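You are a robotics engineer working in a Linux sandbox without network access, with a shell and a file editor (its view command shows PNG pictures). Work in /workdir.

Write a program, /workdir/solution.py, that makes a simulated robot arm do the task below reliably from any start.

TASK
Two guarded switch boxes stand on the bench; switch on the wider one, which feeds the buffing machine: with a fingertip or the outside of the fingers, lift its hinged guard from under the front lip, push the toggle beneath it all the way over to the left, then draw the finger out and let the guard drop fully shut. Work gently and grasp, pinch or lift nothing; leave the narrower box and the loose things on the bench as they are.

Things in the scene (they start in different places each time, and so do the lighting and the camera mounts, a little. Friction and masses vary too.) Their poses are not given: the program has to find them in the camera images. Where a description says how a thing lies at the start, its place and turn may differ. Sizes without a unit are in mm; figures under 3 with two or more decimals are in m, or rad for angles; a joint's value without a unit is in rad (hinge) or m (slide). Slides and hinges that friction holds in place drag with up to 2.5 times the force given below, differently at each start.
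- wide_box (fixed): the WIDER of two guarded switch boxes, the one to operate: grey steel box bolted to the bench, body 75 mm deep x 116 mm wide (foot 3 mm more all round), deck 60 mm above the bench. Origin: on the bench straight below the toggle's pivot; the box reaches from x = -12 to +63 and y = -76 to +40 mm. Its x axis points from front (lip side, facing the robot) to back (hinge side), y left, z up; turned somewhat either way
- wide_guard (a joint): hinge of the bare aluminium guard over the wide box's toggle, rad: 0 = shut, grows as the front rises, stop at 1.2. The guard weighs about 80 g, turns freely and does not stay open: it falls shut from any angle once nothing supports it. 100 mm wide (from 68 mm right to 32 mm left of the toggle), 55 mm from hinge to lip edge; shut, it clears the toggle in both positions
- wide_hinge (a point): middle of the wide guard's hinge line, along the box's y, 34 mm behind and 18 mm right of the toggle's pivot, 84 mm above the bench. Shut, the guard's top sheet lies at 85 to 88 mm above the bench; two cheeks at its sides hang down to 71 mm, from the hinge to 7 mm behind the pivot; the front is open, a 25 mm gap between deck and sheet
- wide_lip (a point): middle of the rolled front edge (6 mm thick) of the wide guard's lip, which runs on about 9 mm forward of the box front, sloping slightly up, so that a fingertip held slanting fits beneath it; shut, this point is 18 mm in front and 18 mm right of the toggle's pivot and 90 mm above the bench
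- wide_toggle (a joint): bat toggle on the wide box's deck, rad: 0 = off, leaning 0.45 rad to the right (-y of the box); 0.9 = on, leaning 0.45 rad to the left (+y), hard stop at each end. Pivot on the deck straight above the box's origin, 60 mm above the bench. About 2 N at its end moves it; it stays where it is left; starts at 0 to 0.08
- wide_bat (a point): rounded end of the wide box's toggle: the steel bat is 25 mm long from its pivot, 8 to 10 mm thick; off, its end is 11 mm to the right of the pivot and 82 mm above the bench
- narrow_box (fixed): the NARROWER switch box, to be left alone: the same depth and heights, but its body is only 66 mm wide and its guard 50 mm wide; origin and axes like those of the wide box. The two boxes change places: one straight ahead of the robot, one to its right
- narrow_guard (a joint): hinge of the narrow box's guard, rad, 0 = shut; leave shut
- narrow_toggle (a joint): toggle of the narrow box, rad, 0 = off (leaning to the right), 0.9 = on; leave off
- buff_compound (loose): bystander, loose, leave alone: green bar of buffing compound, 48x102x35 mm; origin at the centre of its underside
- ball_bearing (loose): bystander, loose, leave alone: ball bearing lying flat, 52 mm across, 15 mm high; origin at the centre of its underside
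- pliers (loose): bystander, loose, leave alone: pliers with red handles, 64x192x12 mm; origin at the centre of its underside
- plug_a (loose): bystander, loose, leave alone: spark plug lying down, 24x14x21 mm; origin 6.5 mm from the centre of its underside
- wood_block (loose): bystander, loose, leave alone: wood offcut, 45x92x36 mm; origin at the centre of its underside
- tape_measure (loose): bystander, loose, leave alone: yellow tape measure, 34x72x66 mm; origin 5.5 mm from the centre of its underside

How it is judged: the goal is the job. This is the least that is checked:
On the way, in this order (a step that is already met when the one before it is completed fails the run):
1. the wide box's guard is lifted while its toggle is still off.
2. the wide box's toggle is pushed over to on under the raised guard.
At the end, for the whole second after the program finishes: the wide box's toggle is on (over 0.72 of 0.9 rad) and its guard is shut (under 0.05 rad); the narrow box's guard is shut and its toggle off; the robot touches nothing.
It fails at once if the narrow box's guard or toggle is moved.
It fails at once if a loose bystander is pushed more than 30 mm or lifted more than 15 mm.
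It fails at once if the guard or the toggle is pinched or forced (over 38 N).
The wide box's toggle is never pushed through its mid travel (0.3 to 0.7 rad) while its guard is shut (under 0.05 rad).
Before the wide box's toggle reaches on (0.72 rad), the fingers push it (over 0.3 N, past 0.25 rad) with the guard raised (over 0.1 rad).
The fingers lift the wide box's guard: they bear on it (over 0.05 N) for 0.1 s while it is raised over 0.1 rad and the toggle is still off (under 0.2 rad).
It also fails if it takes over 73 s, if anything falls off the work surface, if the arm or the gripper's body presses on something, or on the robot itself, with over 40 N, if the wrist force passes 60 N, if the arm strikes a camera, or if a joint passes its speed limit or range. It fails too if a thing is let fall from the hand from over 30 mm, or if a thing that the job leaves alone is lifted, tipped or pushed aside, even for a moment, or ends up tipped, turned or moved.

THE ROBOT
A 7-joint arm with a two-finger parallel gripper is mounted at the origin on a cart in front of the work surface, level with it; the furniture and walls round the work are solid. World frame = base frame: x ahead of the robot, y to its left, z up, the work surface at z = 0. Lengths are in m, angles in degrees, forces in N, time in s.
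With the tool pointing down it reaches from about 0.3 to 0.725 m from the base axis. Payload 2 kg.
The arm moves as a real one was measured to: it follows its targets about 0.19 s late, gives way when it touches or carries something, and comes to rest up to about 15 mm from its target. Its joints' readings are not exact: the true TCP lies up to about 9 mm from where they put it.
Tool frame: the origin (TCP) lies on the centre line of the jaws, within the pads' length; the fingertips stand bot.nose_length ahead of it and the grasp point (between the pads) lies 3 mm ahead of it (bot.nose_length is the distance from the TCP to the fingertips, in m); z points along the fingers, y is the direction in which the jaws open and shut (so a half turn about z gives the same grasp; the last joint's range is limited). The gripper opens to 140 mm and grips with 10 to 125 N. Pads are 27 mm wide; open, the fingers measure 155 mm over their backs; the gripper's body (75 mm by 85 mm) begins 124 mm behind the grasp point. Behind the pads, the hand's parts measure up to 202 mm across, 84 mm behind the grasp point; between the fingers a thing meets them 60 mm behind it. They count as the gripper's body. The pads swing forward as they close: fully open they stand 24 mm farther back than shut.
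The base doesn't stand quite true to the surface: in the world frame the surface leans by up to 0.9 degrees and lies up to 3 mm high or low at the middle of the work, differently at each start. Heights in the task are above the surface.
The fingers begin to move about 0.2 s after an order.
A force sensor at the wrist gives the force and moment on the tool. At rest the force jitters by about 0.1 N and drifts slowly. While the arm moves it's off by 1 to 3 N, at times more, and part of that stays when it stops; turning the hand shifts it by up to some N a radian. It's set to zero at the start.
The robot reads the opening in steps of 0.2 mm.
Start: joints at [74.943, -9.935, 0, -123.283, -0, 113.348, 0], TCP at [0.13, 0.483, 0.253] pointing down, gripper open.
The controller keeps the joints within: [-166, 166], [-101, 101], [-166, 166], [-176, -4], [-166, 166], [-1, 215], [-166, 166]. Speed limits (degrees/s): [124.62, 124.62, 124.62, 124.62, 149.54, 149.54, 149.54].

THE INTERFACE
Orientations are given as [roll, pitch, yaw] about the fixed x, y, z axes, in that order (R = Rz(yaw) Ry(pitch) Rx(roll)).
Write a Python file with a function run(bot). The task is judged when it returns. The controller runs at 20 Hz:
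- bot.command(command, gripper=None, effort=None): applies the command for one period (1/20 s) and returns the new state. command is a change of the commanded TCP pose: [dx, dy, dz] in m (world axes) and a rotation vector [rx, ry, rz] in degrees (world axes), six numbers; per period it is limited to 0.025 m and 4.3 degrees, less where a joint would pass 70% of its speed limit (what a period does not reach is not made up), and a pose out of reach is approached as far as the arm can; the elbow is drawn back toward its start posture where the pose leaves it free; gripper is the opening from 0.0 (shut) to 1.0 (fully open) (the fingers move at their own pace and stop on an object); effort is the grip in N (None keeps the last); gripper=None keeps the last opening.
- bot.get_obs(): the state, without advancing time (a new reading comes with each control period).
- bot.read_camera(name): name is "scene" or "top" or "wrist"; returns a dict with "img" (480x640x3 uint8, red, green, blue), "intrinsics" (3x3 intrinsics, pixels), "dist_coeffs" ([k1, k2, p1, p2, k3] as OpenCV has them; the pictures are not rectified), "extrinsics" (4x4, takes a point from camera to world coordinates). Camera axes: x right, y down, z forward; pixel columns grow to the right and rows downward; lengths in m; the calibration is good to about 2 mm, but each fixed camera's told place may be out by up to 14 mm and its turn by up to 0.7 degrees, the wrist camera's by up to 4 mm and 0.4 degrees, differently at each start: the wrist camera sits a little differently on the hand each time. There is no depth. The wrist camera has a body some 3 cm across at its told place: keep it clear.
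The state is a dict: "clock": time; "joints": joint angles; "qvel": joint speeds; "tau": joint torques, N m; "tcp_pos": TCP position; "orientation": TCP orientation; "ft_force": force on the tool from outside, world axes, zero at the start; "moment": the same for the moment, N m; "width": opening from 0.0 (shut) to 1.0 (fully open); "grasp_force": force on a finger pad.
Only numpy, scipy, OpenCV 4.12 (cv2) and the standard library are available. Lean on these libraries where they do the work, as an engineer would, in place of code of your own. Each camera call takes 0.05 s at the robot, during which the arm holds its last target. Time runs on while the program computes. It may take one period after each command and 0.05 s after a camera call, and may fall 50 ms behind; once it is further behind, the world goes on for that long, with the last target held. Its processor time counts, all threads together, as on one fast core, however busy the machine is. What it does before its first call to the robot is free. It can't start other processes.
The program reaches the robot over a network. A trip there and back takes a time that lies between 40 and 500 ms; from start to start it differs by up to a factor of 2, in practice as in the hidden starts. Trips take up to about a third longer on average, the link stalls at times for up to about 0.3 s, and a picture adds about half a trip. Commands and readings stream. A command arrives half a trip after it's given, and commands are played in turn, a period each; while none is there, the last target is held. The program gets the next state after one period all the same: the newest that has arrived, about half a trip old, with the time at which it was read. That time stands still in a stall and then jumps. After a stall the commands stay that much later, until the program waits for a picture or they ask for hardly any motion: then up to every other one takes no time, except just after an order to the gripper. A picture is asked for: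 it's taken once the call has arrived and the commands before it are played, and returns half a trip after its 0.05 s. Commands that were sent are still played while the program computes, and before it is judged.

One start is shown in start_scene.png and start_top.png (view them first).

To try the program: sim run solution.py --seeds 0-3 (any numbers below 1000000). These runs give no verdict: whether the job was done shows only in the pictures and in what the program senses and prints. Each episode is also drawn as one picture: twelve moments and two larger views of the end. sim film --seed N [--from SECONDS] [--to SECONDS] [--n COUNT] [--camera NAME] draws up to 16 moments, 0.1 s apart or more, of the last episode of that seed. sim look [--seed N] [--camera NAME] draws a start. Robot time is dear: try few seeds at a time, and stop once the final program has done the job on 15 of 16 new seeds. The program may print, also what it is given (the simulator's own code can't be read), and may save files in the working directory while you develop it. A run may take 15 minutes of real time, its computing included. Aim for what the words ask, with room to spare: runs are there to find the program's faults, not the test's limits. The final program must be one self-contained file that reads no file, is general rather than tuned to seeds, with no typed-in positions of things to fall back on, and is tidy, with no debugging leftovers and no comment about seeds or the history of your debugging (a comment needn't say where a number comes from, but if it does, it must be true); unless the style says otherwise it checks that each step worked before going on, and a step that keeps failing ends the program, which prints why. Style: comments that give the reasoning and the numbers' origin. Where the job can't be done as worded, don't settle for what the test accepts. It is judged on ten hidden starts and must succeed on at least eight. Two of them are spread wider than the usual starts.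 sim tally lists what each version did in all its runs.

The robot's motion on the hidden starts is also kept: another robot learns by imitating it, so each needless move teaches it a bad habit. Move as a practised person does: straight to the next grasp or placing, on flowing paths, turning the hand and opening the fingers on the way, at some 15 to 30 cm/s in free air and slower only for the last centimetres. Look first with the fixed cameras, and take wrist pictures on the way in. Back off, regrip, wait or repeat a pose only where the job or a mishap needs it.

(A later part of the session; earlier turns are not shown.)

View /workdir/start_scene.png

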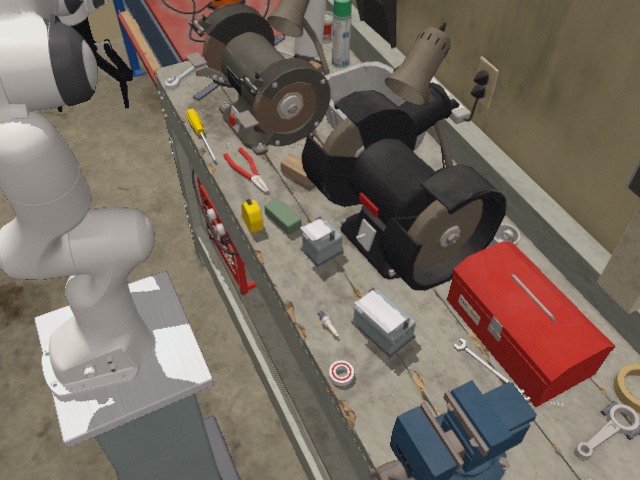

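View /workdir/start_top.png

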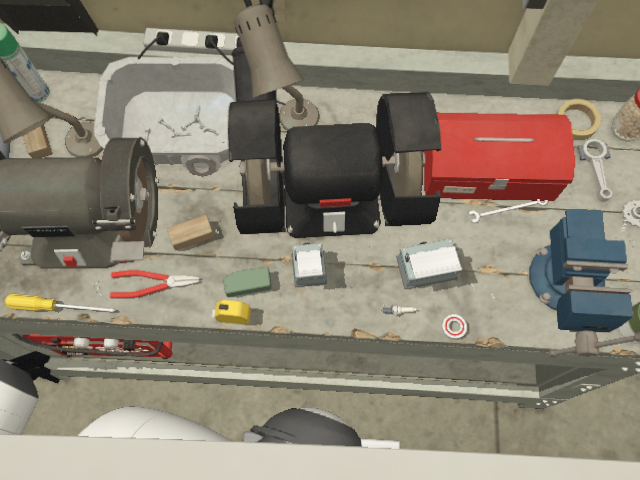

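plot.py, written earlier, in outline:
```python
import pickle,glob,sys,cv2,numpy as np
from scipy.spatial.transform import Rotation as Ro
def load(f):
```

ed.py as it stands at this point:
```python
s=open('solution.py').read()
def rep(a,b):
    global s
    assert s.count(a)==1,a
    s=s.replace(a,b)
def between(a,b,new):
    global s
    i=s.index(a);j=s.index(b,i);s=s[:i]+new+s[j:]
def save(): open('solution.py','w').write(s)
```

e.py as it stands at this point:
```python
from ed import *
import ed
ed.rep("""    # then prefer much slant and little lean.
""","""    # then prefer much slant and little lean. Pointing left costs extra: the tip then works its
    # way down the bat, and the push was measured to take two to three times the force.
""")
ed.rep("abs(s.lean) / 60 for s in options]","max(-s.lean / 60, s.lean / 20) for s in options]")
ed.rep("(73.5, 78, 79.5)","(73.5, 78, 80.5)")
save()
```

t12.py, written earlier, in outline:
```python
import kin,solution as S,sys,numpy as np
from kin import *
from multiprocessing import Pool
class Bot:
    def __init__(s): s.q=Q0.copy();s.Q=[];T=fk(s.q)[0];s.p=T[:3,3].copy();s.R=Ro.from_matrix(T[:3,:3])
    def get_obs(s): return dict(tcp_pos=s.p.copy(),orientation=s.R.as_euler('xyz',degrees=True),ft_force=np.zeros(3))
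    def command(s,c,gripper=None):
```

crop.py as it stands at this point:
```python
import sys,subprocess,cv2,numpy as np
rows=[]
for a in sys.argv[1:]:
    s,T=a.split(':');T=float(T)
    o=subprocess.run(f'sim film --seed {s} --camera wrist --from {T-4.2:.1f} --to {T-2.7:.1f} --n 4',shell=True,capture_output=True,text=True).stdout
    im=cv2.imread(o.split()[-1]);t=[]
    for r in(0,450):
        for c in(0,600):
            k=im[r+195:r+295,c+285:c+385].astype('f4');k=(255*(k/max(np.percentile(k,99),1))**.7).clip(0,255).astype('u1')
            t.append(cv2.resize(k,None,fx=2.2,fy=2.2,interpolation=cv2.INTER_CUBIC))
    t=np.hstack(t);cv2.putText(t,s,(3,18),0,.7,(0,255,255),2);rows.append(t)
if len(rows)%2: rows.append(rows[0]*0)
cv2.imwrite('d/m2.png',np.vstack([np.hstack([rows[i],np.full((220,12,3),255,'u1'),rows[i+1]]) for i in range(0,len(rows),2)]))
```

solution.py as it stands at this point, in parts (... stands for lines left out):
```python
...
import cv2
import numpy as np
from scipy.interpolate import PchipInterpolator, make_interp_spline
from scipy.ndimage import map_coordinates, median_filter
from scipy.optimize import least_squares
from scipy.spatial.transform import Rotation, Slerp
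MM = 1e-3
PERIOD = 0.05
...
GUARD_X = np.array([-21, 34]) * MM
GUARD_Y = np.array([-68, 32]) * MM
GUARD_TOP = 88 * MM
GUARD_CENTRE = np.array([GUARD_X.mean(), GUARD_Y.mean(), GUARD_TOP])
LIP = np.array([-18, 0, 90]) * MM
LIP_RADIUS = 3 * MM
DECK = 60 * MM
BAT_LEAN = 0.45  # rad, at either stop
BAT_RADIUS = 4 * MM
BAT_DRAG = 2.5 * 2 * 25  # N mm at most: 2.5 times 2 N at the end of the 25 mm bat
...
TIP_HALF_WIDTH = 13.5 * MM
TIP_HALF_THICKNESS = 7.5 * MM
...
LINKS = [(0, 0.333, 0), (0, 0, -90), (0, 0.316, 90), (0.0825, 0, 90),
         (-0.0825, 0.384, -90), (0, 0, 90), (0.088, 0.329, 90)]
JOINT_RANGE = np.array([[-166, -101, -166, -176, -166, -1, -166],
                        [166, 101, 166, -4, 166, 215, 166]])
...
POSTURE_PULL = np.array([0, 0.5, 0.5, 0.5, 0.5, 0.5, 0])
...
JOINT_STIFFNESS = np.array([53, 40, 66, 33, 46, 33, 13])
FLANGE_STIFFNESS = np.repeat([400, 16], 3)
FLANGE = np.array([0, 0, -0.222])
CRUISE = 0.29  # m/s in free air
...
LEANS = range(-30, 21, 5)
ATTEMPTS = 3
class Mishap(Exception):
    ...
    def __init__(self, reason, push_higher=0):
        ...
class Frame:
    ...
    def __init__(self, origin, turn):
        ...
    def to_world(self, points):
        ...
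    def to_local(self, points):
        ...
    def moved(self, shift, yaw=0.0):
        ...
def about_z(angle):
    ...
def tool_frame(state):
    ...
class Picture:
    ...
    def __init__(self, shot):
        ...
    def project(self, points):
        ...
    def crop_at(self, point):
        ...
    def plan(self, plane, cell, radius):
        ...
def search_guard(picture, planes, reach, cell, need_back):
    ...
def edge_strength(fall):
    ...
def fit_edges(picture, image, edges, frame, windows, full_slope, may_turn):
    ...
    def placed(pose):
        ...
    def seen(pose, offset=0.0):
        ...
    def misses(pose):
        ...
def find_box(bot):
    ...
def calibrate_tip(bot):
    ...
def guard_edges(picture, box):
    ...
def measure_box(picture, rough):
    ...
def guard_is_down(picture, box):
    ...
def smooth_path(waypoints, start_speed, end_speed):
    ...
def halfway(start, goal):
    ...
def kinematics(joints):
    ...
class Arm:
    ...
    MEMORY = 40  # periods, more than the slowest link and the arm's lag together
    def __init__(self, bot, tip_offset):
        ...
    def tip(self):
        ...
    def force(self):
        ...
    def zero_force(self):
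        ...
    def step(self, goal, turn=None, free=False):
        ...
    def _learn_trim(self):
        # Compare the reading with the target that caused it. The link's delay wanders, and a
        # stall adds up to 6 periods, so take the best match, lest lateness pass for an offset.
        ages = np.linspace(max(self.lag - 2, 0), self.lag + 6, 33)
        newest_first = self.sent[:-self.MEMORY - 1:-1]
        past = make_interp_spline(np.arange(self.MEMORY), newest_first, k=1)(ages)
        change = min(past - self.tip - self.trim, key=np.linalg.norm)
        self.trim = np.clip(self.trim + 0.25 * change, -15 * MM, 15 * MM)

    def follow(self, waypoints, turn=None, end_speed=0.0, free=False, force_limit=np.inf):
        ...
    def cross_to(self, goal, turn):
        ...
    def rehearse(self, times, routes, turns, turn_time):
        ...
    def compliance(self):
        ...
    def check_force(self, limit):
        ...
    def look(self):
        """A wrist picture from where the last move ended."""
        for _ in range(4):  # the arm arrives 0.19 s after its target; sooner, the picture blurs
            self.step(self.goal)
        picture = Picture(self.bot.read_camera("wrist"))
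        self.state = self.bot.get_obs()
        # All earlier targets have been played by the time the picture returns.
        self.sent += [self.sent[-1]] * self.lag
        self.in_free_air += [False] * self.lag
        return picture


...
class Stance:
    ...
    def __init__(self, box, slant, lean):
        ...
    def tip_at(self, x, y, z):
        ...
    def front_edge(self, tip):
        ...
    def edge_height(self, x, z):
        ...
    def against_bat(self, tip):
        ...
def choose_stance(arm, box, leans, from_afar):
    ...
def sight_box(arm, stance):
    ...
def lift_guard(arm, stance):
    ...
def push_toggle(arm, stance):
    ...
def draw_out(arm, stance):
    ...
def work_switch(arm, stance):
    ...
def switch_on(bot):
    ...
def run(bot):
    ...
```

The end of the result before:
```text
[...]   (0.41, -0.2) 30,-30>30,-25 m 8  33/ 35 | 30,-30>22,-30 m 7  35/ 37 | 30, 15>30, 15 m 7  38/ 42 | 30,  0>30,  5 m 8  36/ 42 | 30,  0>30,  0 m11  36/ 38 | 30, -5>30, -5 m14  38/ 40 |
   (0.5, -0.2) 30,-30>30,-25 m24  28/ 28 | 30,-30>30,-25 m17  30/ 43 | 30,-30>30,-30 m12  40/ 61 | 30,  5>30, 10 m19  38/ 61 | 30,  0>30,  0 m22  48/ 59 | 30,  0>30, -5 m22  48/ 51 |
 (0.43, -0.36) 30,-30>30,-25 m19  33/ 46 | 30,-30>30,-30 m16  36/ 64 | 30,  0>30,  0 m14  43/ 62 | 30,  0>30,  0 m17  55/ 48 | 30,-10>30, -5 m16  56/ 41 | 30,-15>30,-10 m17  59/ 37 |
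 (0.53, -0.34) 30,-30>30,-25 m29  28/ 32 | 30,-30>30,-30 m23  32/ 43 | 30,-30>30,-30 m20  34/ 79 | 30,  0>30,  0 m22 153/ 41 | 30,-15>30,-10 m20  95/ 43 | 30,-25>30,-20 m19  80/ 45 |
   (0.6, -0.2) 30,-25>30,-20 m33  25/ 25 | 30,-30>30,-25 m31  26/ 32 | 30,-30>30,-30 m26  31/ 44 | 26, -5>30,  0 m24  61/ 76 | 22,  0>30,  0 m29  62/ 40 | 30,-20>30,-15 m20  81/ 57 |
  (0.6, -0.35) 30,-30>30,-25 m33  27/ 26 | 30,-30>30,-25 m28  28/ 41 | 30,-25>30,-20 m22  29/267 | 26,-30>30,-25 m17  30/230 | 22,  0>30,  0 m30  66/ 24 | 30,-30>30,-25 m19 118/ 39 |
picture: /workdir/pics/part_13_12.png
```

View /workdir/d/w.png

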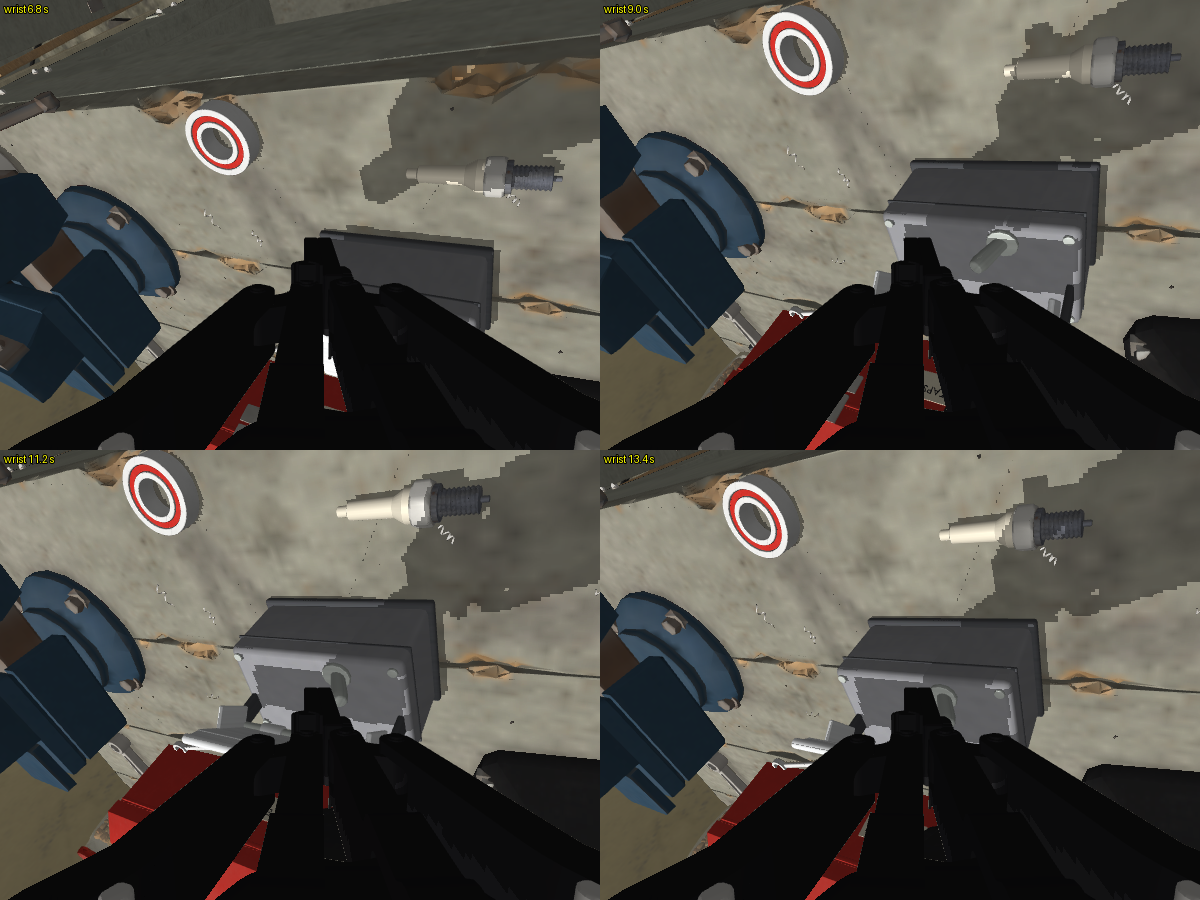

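```bash
cd /workdir && cat > t26.py <<'E'
from plot import *
import pickle
from solution import *
for f in sum([sorted(glob.glob(g+'/r_*')) for g in('d','k2','tch')],[]):
    d=pickle.load(open(f,'rb'));p=d['pics'][2];t=tool_frame(p[2]);l=d['L'][p[3]-1];rough=None
    class B:
        def read_camera(s,n): return d['pics'][0][1]
    b=find_box(B());a=min((t.turn*Stance(b,sl,s).turn.inv()).magnitude() for sl in(30,26,22) for s in(d['s']-5,d['s'],d['s']+5))
    a2=(t.turn*Stance(b,d['t'],d['s']).turn.inv()).magnitude()
    print(d['s'],'%.1f mm  %.1f %.1f deg'%(np.linalg.norm(t.to_world(d['off'])-l[2])*1000,np.degrees(a),np.degrees(a2)),'max trim',np.abs([l[3] for l in d['L']]).max().round(4))
E
python3 t26.py
```

```text
-30 3.9 mm  0.9 0.9 deg max trim 0.0046
-30 3.6 mm  1.0 1.0 deg max trim 0.0036
5 4.7 mm  0.8 0.8 deg max trim 0.0064
-30 3.9 mm  1.0 1.0 deg max trim 0.0051
-30 1.5 mm  1.7 1.7 deg max trim 0.0048
-30 2.5 mm  1.6 2.6 deg max trim 0.0049
0 3.3 mm  0.4 5.2 deg max trim 0.0048
20 2.7 mm  0.2 0.2 deg max trim 0.0054
-30 2.5 mm  1.6 1.6 deg max trim 0.005
10 3.5 mm  0.6 5.2 deg max trim 0.0068
-20 3.7 mm  1.2 1.2 deg max trim 0.0048
-25 1.3 mm  1.8 1.8 deg max trim 0.0052
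20 4.7 mm  0.8 0.8 deg max trim 0.0076
-30 1.5 mm  1.7 1.7 deg max trim 0.0047
-30 2.4 mm  1.3 1.3 deg max trim 0.0045
-25 3.8 mm  1.1 5.7 deg max trim 0.0049
-20 1.2 mm  1.8 1.8 deg max trim 0.0106
20 2.7 mm  0.2 0.2 deg max trim 0.0054
5 1.9 mm  0.8 4.2 deg max trim 0.0051
```

```bash
cd /workdir && cat > e.py <<'E'
from ed import *
import ed
ed.rep("""        # All earlier targets have been played by the time the picture returns.
""","""        # All earlier targets have been played by the time the picture returns, and the arm was
        # measured to be within 5 mm and 2 degrees by then. Much more means that a joint's speed
        # limit cut commands short. The controller does not make that up, so plan on from here.
        turn = tool_frame(self.state).turn
        twist = np.degrees((turn * self.turn.inv()).magnitude())
        if np.linalg.norm(self.tip - self.goal) > 12 * MM or twist > 4:
            self.goal, self.turn = self.tip, turn
            self.sent.append(self.goal + self.trim)
            self.in_free_air.append(False)
""")
save()
E
python3 e.py; cat > t27.py <<'E'
from t12 import *
LIM=np.array([124.62]*4+[149.54]*3)*.7/20
class B(Bot):
    def get_obs(s): return dict(tcp_pos=s.p.copy(),orientation=s.R.as_euler('xyz',degrees=True),ft_force=np.zeros(3),joints=s.q)
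    def read_camera(s,n): return None
    def command(s,c,gripper=None):
        q0=s.q.copy();Bot.command(s,c);k=max(np.abs((s.q-q0)/LIM).max(),1)
        if k>1: s.q=q0+(s.q-q0)/k;s.Q[-1]=s.q;T=fk(s.q)[0];s.p=T[:3,3].copy();s.R=Ro.from_matrix(T[:3,:3])
        return s.get_obs()
S.Picture=lambda x:None
def sim(p):
    x,y,w=p;b=B();arm=S.Arm(b,np.array([0,0,.022]));box=S.Frame([x,y,0],S.about_z(w));rng=np.random.default_rng(int(abs(x*1000+y*100+w)))
    st=S.choose_stance(arm,box.moved(np.r_[rng.normal(0,.012,2),0],rng.normal(0,2)),S.LEANS,True)
    arm.cross_to(st.viewpoint,st.turn);e=np.linalg.norm(arm.tip-arm.goal)*1e3;arm.look()
    st=S.choose_stance(arm,box,[l for l in S.LEANS if abs(l-st.lean)<=5],False)
    try: S.lift_guard(arm,st)
    except S.Mishap as m: return 'FAIL'
    return '%d,%3d lost%3.0f end%3.0f %2.0fdeg'%(st.slant,st.lean,e,np.linalg.norm(arm.tip-arm.goal)*1e3,np.degrees((b.R*st.turn.inv()).magnitude()))
ps=((.53,-.34),(.5,-.37),(.57,-.3),(.6,-.27),(.6,-.35));ws=(-5,5,10,18,25,38)
r=Pool(4).map(sim,[(*p,w) for p in ps for w in ws])
for i,p in enumerate(ps): print('%14s'%str(p),*[v+' |' for v in r[i*6:i*6+6]])
E
python3 t27.py; awk 'length>100{print FNR": "length}' solution.py
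```

```text
 (0.53, -0.34) 30,-30 lost  0 end  0  0deg | 30, -5 lost  0 end  0  0deg | 30,  0 lost 17 end  0  0deg | 30,-10 lost  0 end  0  0deg | 30,-10 lost  2 end  0  0deg | 30,-20 lost  0 end  0  0deg |
  (0.5, -0.37) 18,-20 lost  0 end  0  0deg | 30,  0 lost  0 end  0  0deg | 30, -5 lost  0 end  0  0deg | 30,-10 lost  1 end  0  0deg | 30,-15 lost  0 end  0  0deg | 30,-15 lost  0 end  0  0deg |
  (0.57, -0.3) 30,-30 lost  0 end  0  0deg | 30,-20 lost  0 end  0  0deg | 30, -5 lost  0 end  0  0deg | 30,-10 lost  0 end  0  0deg | 30,  0 lost  0 end  0  0deg | 30,-15 lost  6 end  1  0deg |
  (0.6, -0.27) 30,-30 lost  0 end  0  0deg | 30,-20 lost  0 end  0  0deg | 30,-25 lost  0 end  0  0deg | 30,-25 lost  0 end  0  0deg | 30,  0 lost  0 end  0  0deg | 30,  0 lost  0 end  0  0deg |
  (0.6, -0.35) 30,-20 lost  0 end  0  0deg | 22,-25 lost  0 end  0  0deg | 30,-25 lost  0 end  0  0deg | 30,-30 lost  0 end  0  0deg | 30,  0 lost  0 end  0  0deg | 30,-25 lost 22 end  0  0deg |
```

```bash
cd /workdir && md5sum solution.py && sim run solution.py --seeds 200-205 | tee v1.txt | grep -v drawn
```

```text
c004852692aabfa8bc217f5a838a8d39  solution.py
seed 200: ran (14.72 s, 0.29 s of it while the program computed)
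  peaks (forces smoothed over 0.04 s; joint_speed as a share of its limit): {'wrist_N': 12.4, 'joint_speed': 0.29}
  printed:
    Toggle on its stop: 10.2 N at 19 mm above the pivot, +1.2 mm from the expected place.
    The wide box is switched on and its guard is shut.
seed 201: ran (15.81 s, 0.28 s of it while the program computed)
  peaks (forces smoothed over 0.04 s; joint_speed as a share of its limit): {'wrist_N': 16.77, 'joint_speed': 0.39}
  printed:
    Toggle on its stop: 14.4 N at 19 mm above the pivot, -1.2 mm from the expected place.
    The wide box is switched on and its guard is shut.
seed 202: ran (15.29 s, 0.29 s of it while the program computed)
  peaks (forces smoothed over 0.04 s; joint_speed as a share of its limit): {'wrist_N': 12.96, 'joint_speed': 0.28}
  printed:
    Toggle on its stop: 10.3 N at 16 mm above the pivot, +1.7 mm from the expected place.
    The wide box is switched on and its guard is shut.
seed 203: ran (16.27 s, 0.27 s of it while the program computed)
  peaks (forces smoothed over 0.04 s; joint_speed as a share of its limit): {'wrist_N': 13.34, 'joint_speed': 0.24}
  printed:
    Toggle on its stop: 10.0 N at 16 mm above the pivot, +0.7 mm from the expected place.
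    The wide box is switched on and its guard is shut.
seed 204: ran (23.06 s, 0.32 s of it while the program computed)
  peaks (forces smoothed over 0.04 s; joint_speed as a share of its limit): {'wrist_N': 15.28, 'joint_speed': 0.27}
  printed:
    Attempt 1: the finger met 14 N where it should move freely.
    Toggle on its stop: 10.0 N at 16 mm above the pivot, +1.7 mm from the expected place.
    The wide box is switched on and its guard is shut.
seed 205: ran (15.95 s, 0.22 s of it while the program computed)
  peaks (forces smoothed over 0.04 s; joint_speed as a share of its limit): {'wrist_N': 12.13, 'joint_speed': 0.27}
  printed:
    Toggle on its stop: 8.3 N at 19 mm above the pivot, +0.9 mm from the expected place.
    The wide box is switched on and its guard is shut.
6 run
```

```bash
cd /workdir && sim film --seed 204 --camera wrist --from 3.8 --to 9.8 --n 16; cp $(ls -t pics/part_* | head -1) d/w.png; sed -i 's/^PEEK=True/PEEK=False/' devtail.py; mv d/r_* old; cat solution.py devtail.py > dev.py; sim run dev.py --seeds 204 | grep -v drawn; python3 plot.py 0; python3 xz.py
```

View /workdir/d/w.png

View /workdir/d/m.png

```text
picture: /workdir/pics/part_14_204.png
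seed 204: ran (16.16 s, 0.38 s of it while the program computed)
  peaks (forces smoothed over 0.04 s; joint_speed as a share of its limit): {'wrist_N': 13.92, 'joint_speed': 0.27}
  printed:
    box [ 0.444 -0.053  0.006] 4 18 -30 lag 12 cal [-0.4  1.1 22.1]
    lift_guard 4.7; push_toggle 9.6; Toggle on its stop: 10.6 N at 15 mm above the pivot, +1.4 mm from the expected place.
    draw_out 11.9; pull -0.1
    The wide box is switched on and its guard is shut.
1 run
```

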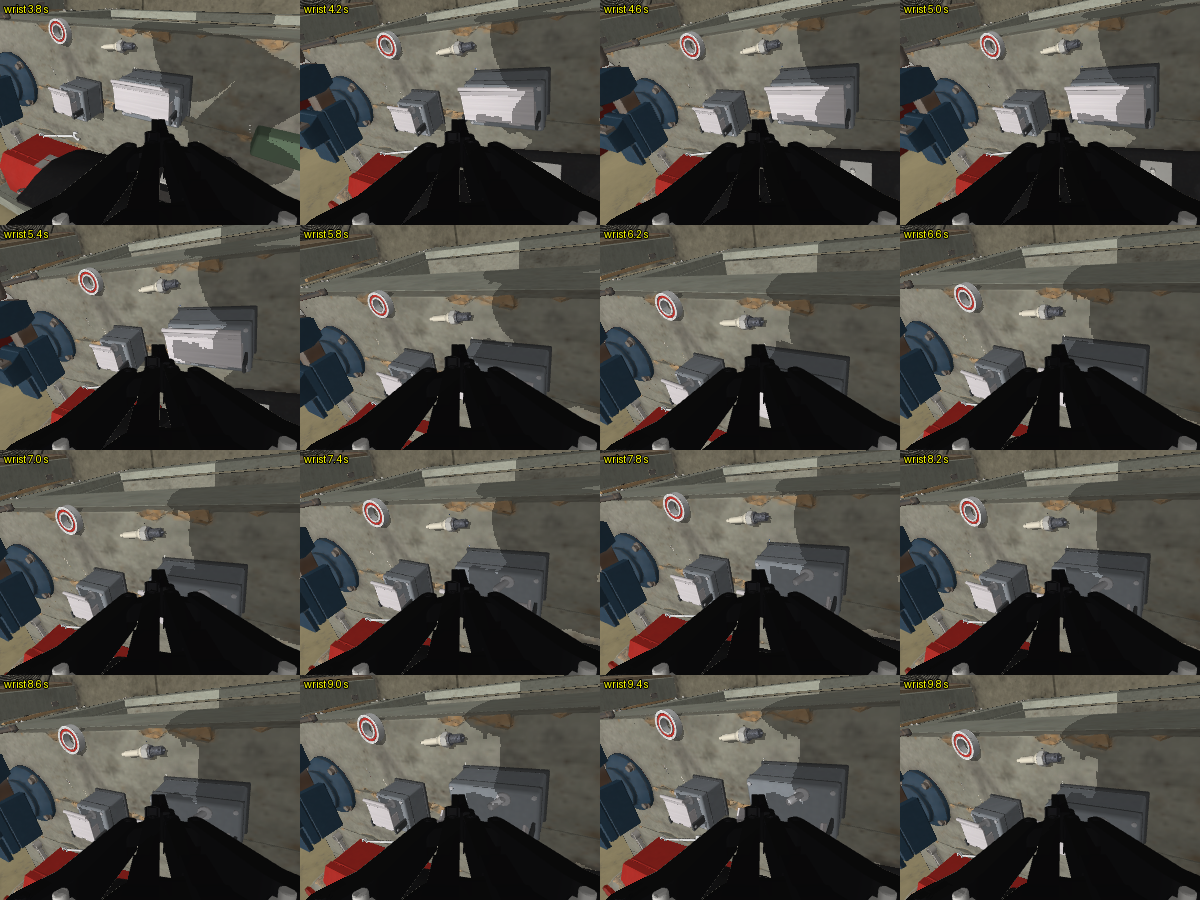

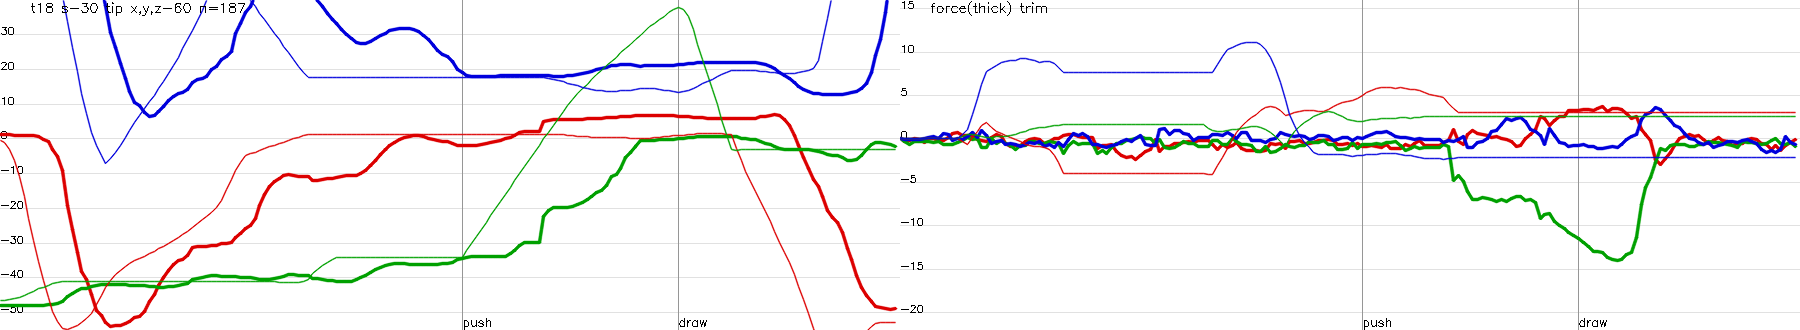

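```bash
cd /workdir && cat > t28.py <<'E'
from plot import *
import pickle
from solution import *
for f in sorted(glob.glob('d/r_*'))+sorted(glob.glob('old/r_*'))[-18:]:
    d=pickle.load(open(f,'rb'));L=d['L'];i0=[i for i,l in enumerate(L) if l[0]=='lift'][0]
    sent=np.array([l[2]+l[3] for l in L]);tip=np.array([tool_frame(l[1]).to_world(d['off']) for l in L]);lag=d['lag']
    def best(a,b): return int(np.argmin([np.linalg.norm(sent[a-k:b-k]-tip[a:b]) for k in range(25)]))
    print(d['t'],d['s'],'lag',lag,'descent',best(i0+lag+2,i0+lag+14),'slide',best(i0+lag+44,i0+lag+58),'trim at hook',(L[i0+lag+24][3]*1e3).round(),'max z trim',round(max(l[3][2] for l in L[:i0+110])*1e3),'settled',(L[[i for i,l in enumerate(L) if l[0]=='draw'][0]][3]*1e3).round())
E
python3 t28.py
```

```text
18 -30 lag 12 descent 8 slide 10 trim at hook [-4.  1.  8.] max z trim 11 settled [ 3.  3. -2.]
30 -30 lag 8 descent 8 slide 9 trim at hook [ 1.  5. -1.] max z trim 0 settled [ 0.  3. -2.]
26 -30 lag 10 descent 9 slide 10 trim at hook [-1.  4.  3.] max z trim 5 settled [ 3.  4. -3.]
30 0 lag 12 descent 10 slide 11 trim at hook [-2.  0.  3.] max z trim 4 settled [ 3.  2. -1.]
30 20 lag 12 descent 10 slide 10 trim at hook [ 3. -5. -0.] max z trim 1 settled [ 2. -2. -0.]
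26 -30 lag 11 descent 11 slide 13 trim at hook [0. 4. 2.] max z trim 2 settled [ 3.  4. -2.]
30 10 lag 9 descent 9 slide 10 trim at hook [ 1.  2. -0.] max z trim 1 settled [ 6. -1.  0.]
30 -20 lag 10 descent 9 slide 12 trim at hook [-1.  5.  2.] max z trim 4 settled [ 3.  5. -2.]
30 -25 lag 9 descent 8 slide 14 trim at hook [ 1.  5. -1.] max z trim 0 settled [ 2.  3. -3.]
30 20 lag 10 descent 11 slide 10 trim at hook [ 0. -3.  1.] max z trim 1 settled [ 2. -3.  1.]
30 -25 lag 9 descent 8 slide 10 trim at hook [-1.  3.  1.] max z trim 3 settled [ 3.  4. -2.]
30 -30 lag 8 descent 8 slide 9 trim at hook [0. 5. 1.] max z trim 2 settled [ 1.  3. -2.]
30 20 lag 10 descent 10 slide 10 trim at hook [-0. -2.  1.] max z trim 2 settled [ 3. -3.  2.]
30 20 lag 12 descent 10 slide 10 trim at hook [ 2. -4. -1.] max z trim 1 settled [ 2. -1. -1.]
30 20 lag 11 descent 9 slide 11 trim at hook [ 4. -3.  0.] max z trim 1 settled [ 2.  1. -0.]
30 -30 lag 12 descent 10 slide 12 trim at hook [ 2. -0. -1.] max z trim 1 settled [-2. -0. -1.]
30 -30 lag 9 descent 9 slide 12 trim at hook [3. 1. 1.] max z trim 1 settled [ 0. -1. -1.]
30 5 lag 12 descent 9 slide 10 trim at hook [ 2. -6. -1.] max z trim 0 settled [-2. -5. -2.]
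30 -30 lag 10 descent 11 slide 13 trim at hook [2. 2. 5.] max z trim 5 settled [ 3.  0. -2.]
```

```bash
cd /workdir && cat > e.py <<'E'
from ed import *
import ed
ed.between("        # Compare the reading with the target that caused it.","        newest_first","""        # Compare the reading with the target that caused it. A stall adds up to 6 periods of delay
        # and a picture sheds them again, so take the best match, lest timing pass for an offset.
        ages = np.linspace(max(self.lag - 6, 0), self.lag + 6, 49)
""")
save()
E
python3 e.py; awk 'length>100{print FNR": "length}' solution.py; md5sum solution.py; sim run solution.py --seeds 300-305 | tee v1.txt | grep -v drawn
```

```text
6231e9558c4805f544321da3fa3b2ee1  solution.py
seed 300: ran (15.37 s, 0.28 s of it while the program computed)
  peaks (forces smoothed over 0.04 s; joint_speed as a share of its limit): {'wrist_N': 12.79, 'joint_speed': 0.48}
  printed:
    Toggle on its stop: 10.5 N at 16 mm above the pivot, -1.0 mm from the expected place.
    The wide box is switched on and its guard is shut.
seed 301: ran (16.95 s, 0.24 s of it while the program computed)
  peaks (forces smoothed over 0.04 s; joint_speed as a share of its limit): {'wrist_N': 17.11, 'joint_speed': 0.53}
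  printed:
    Toggle on its stop: 14.1 N at 14 mm above the pivot, -0.1 mm from the expected place.
    The wide box is switched on and its guard is shut.
seed 302: ran (16.52 s, 0.31 s of it while the program computed)
  peaks (forces smoothed over 0.04 s; joint_speed as a share of its limit): {'wrist_N': 11.47, 'joint_speed': 0.24}
  printed:
    Toggle on its stop: 8.9 N at 17 mm above the pivot, +1.1 mm from the expected place.
    The wide box is switched on and its guard is shut.
seed 303: ran (16.59 s, 0.28 s of it while the program computed)
  peaks (forces smoothed over 0.04 s; joint_speed as a share of its limit): {'wrist_N': 13.47, 'joint_speed': 0.39}
  printed:
    Toggle on its stop: 10.7 N at 15 mm above the pivot, -0.8 mm from the expected place.
    The wide box is switched on and its guard is shut.
seed 304: ran (15.45 s, 0.21 s of it while the program computed)
  peaks (forces smoothed over 0.04 s; joint_speed as a share of its limit): {'wrist_N': 13.46, 'joint_speed': 0.25}
  printed:
    Toggle on its stop: 10.5 N at 16 mm above the pivot, -0.5 mm from the expected place.
    The wide box is switched on and its guard is shut.
seed 305: ran (15.61 s, 0.23 s of it while the program computed)
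  peaks (forces smoothed over 0.04 s; joint_speed as a share of its limit): {'wrist_N': 14.95, 'joint_speed': 0.27}
  printed:
    Toggle on its stop: 11.0 N at 15 mm above the pivot, +0.4 mm from the expected place.
    The wide box is switched on and its guard is shut.
6 run
```

```bash
cd /workdir && sim run solution.py --seeds 306-310 | tee v2.txt | grep -v drawn; sim run solution.py --seeds 311-315 | tee v3.txt | grep -v drawn
```

```text
seed 306: ran (16.29 s, 0.26 s of it while the program computed)
  peaks (forces smoothed over 0.04 s; joint_speed as a share of its limit): {'wrist_N': 16.35, 'joint_speed': 0.61}
  printed:
    Toggle on its stop: 13.0 N at 13 mm above the pivot, -3.0 mm from the expected place.
    The wide box is switched on and its guard is shut.
seed 307: ran (16.45 s, 0.38 s of it while the program computed)
  peaks (forces smoothed over 0.04 s; joint_speed as a share of its limit): {'wrist_N': 14.57, 'joint_speed': 0.26}
  printed:
    Toggle on its stop: 9.6 N at 17 mm above the pivot, +1.1 mm from the expected place.
    The wide box is switched on and its guard is shut.
seed 308: ran (16.24 s, 0.36 s of it while the program computed)
  peaks (forces smoothed over 0.04 s; joint_speed as a share of its limit): {'wrist_N': 13.54, 'joint_speed': 0.56}
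  printed:
    Toggle on its stop: 10.3 N at 19 mm above the pivot, +1.0 mm from the expected place.
    The wide box is switched on and its guard is shut.
seed 309: ran (15.91 s, 0.37 s of it while the program computed)
  peaks (forces smoothed over 0.04 s; joint_speed as a share of its limit): {'wrist_N': 14.44, 'joint_speed': 0.3}
  printed:
    Toggle on its stop: 10.1 N at 15 mm above the pivot, +0.9 mm from the expected place.
    The wide box is switched on and its guard is shut.
seed 310: ran (15.12 s, 0.2 s of it while the program computed)
  peaks (forces smoothed over 0.04 s; joint_speed as a share of its limit): {'wrist_N': 16.33, 'joint_speed': 0.35}
  printed:
    Toggle on its stop: 13.5 N at 17 mm above the pivot, -0.5 mm from the expected place.
    The wide box is switched on and its guard is shut.
5 run
seed 311: ran (15.9 s, 0.31 s of it while the program computed)
  peaks (forces smoothed over 0.04 s; joint_speed as a share of its limit): {'wrist_N': 13.93, 'joint_speed': 0.23}
  printed:
    Toggle on its stop: 10.5 N at 15 mm above the pivot, +1.6 mm from the expected place.
    The wide box is switched on and its guard is shut.
seed 312: ran (15.24 s, 0.28 s of it while the program computed)
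  peaks (forces smoothed over 0.04 s; joint_speed as a share of its limit): {'wrist_N': 12.75, 'joint_speed': 0.27}
  printed:
    Toggle on its stop: 9.7 N at 16 mm above the pivot, +0.5 mm from the expected place.
    The wide box is switched on and its guard is shut.
seed 313: ran (15.65 s, 0.29 s of it while the program computed)
  peaks (forces smoothed over 0.04 s; joint_speed as a share of its limit): {'wrist_N': 12.35, 'joint_speed': 0.23}
  printed:
    Toggle on its stop: 9.2 N at 17 mm above the pivot, +1.7 mm from the expected place.
    The wide box is switched on and its guard is shut.
seed 314: ran (15.73 s, 0.31 s of it while the program computed)
  peaks (forces smoothed over 0.04 s; joint_speed as a share of its limit): {'wrist_N': 15.36, 'joint_speed': 0.53}
  printed:
    Toggle on its stop: 12.9 N at 13 mm above the pivot, -0.6 mm from the expected place.
    The wide box is switched on and its guard is shut.
seed 315: ran (14.62 s, 0.28 s of it while the program computed)
  peaks (forces smoothed over 0.04 s; joint_speed as a share of its limit): {'wrist_N': 13.34, 'joint_speed': 0.4}
  printed:
    Toggle on its stop: 11.7 N at 21 mm above the pivot, -0.5 mm from the expected place.
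    The wide box is switched on and its guard is shut.
5 run
```

```bash
cd /workdir && A=$(cat v1.txt v2.txt v3.txt | sed -n 's/^seed \([0-9]*\): ran (\([0-9.]*\) s.*/\1:\2/p'); python3 crop.py $A; python3 - <<'E'
import cv2,glob,numpy as np
T=[]
for s in range(300,316):
    im=cv2.imread(sorted(glob.glob(f'pics/film_*_{s}.png'))[-1]);k=cv2.resize(im[675:1025,:600],(450,262));cv2.putText(k,str(s),(380,22),0,.8,(0,255,255),2);T.append(k)
cv2.imwrite('d/w.png',np.vstack([np.hstack(T[i:i+4]) for i in range(0,16,4)]))
E
sim tally | tail -12; md5sum solution.py
```

View /workdir/d/m2.png

View /workdir/d/w.png

```text
version 10, dev.py: 8 runs, on seeds 6,9-15; peak wrist force 33 N, highest fall 0 mm, largest shift of a thing to be left alone 0 mm
version 11, touch2.py: 3 runs, on seeds 9,11-12; peak wrist force 24 N, highest fall 0 mm, largest shift of a thing to be left alone 0 mm
version 12, touch2.py: 6 runs, on seeds 2,8-9,11-12,15; peak wrist force 25 N, highest fall 0 mm, largest shift of a thing to be left alone 0 mm
version 13, touch2.py: 6 runs, on seeds 0,2-3,8,11-12; peak wrist force 24 N, highest fall 0 mm, largest shift of a thing to be left alone 0 mm
version 14, dev.py: 6 runs, on seeds 11-12,20-23; peak wrist force 19 N, highest fall 0 mm, largest shift of a thing to be left alone 0 mm
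version 15, solution.py: 10 runs, on seeds 100-109; peak wrist force 26 N, highest fall 0 mm, largest shift of a thing to be left alone 0 mm
version 16, dev.py: 3 runs, on seeds 104-105,109; peak wrist force 26 N, highest fall 0 mm, largest shift of a thing to be left alone 0 mm
version 17, dev.py: 5 runs, on seeds 11-12,104,107,109; peak wrist force 26 N, highest fall 0 mm, largest shift of a thing to be left alone 0 mm
version 18, dev.py: 4 runs, on seeds 12,22,107,109; peak wrist force 14 N, highest fall 0 mm, largest shift of a thing to be left alone 0 mm
version 19, solution.py: 6 runs, on seeds 200-205; peak wrist force 17 N, highest fall 0 mm, largest shift of a thing to be left alone 0 mm
version 20, dev.py: 1 runs, on seeds 204; peak wrist force 14 N, highest fall 0 mm, largest shift of a thing to be left alone 0 mm
version 21, solution.py as it stands: 16 runs, on seeds 300-315; peak wrist force 17 N, highest fall 0 mm, largest shift of a thing to be left alone 0 mm
6231e9558c4805f544321da3fa3b2ee1  solution.py
```

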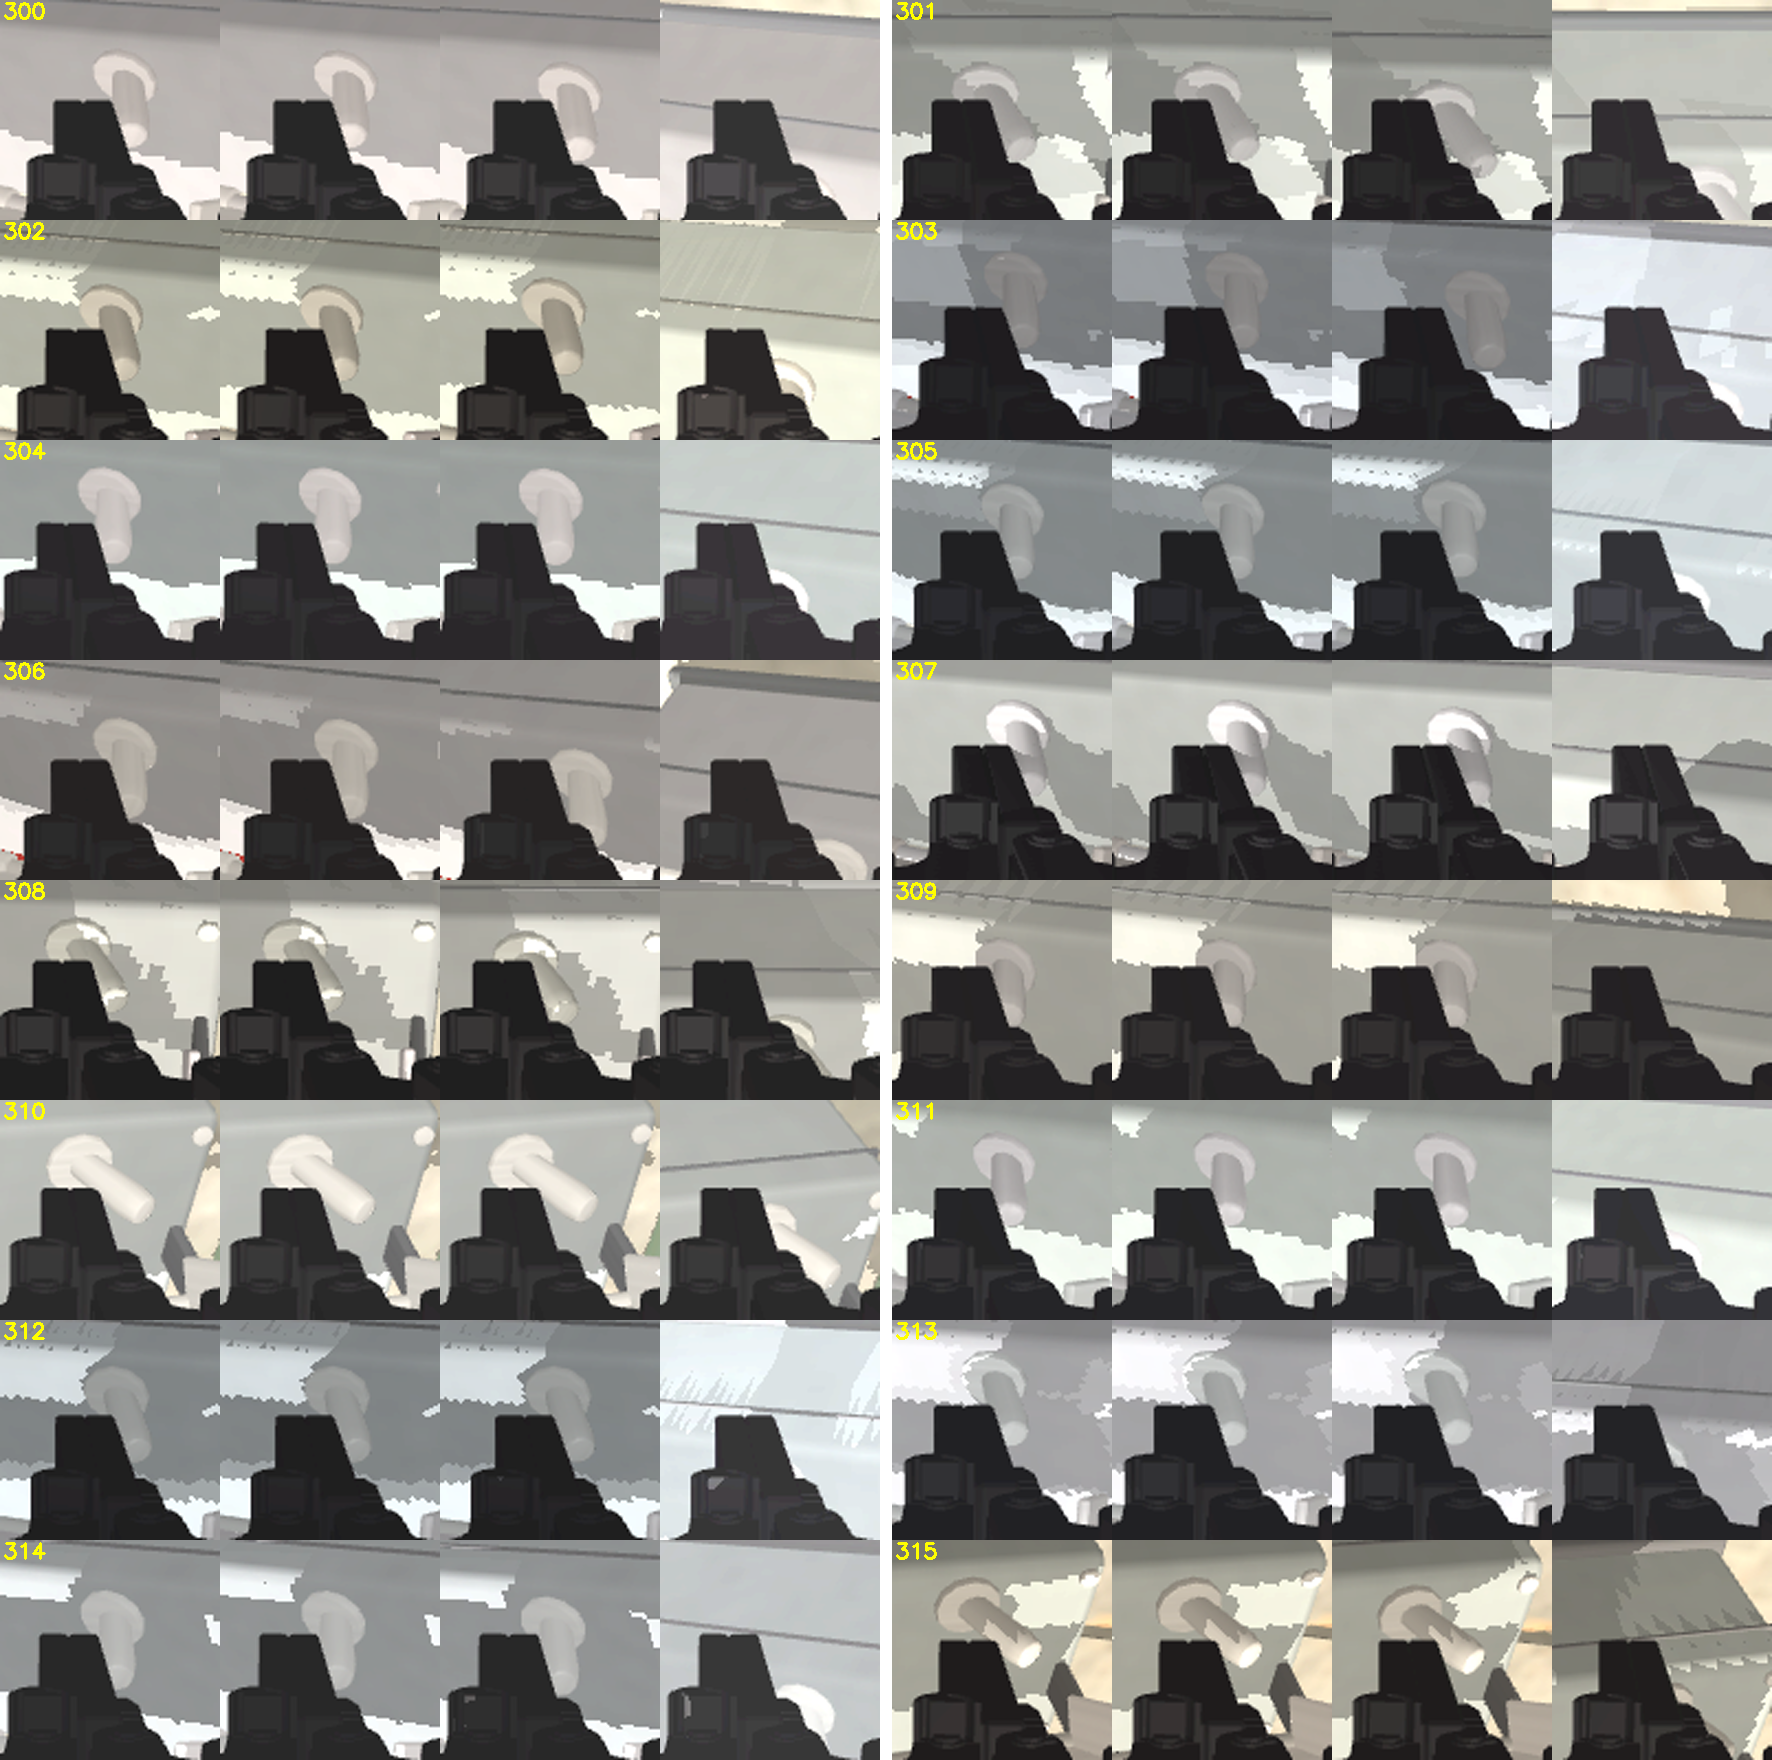

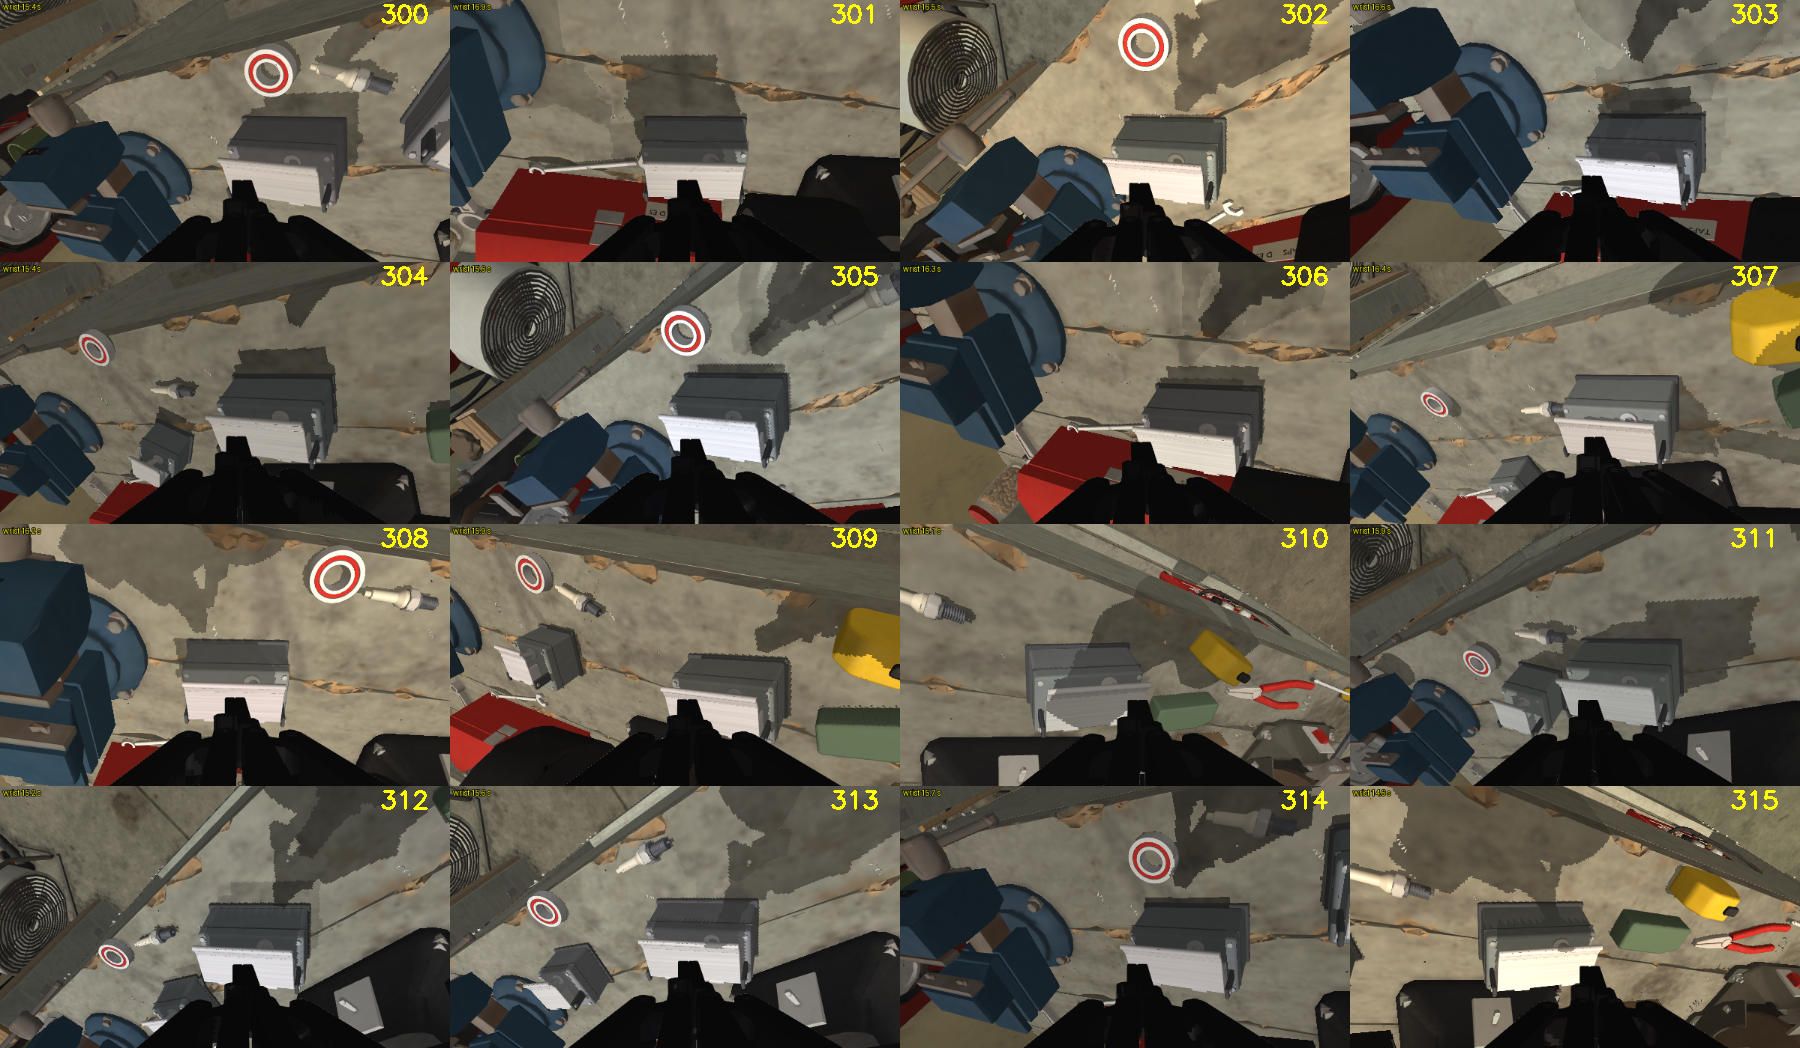

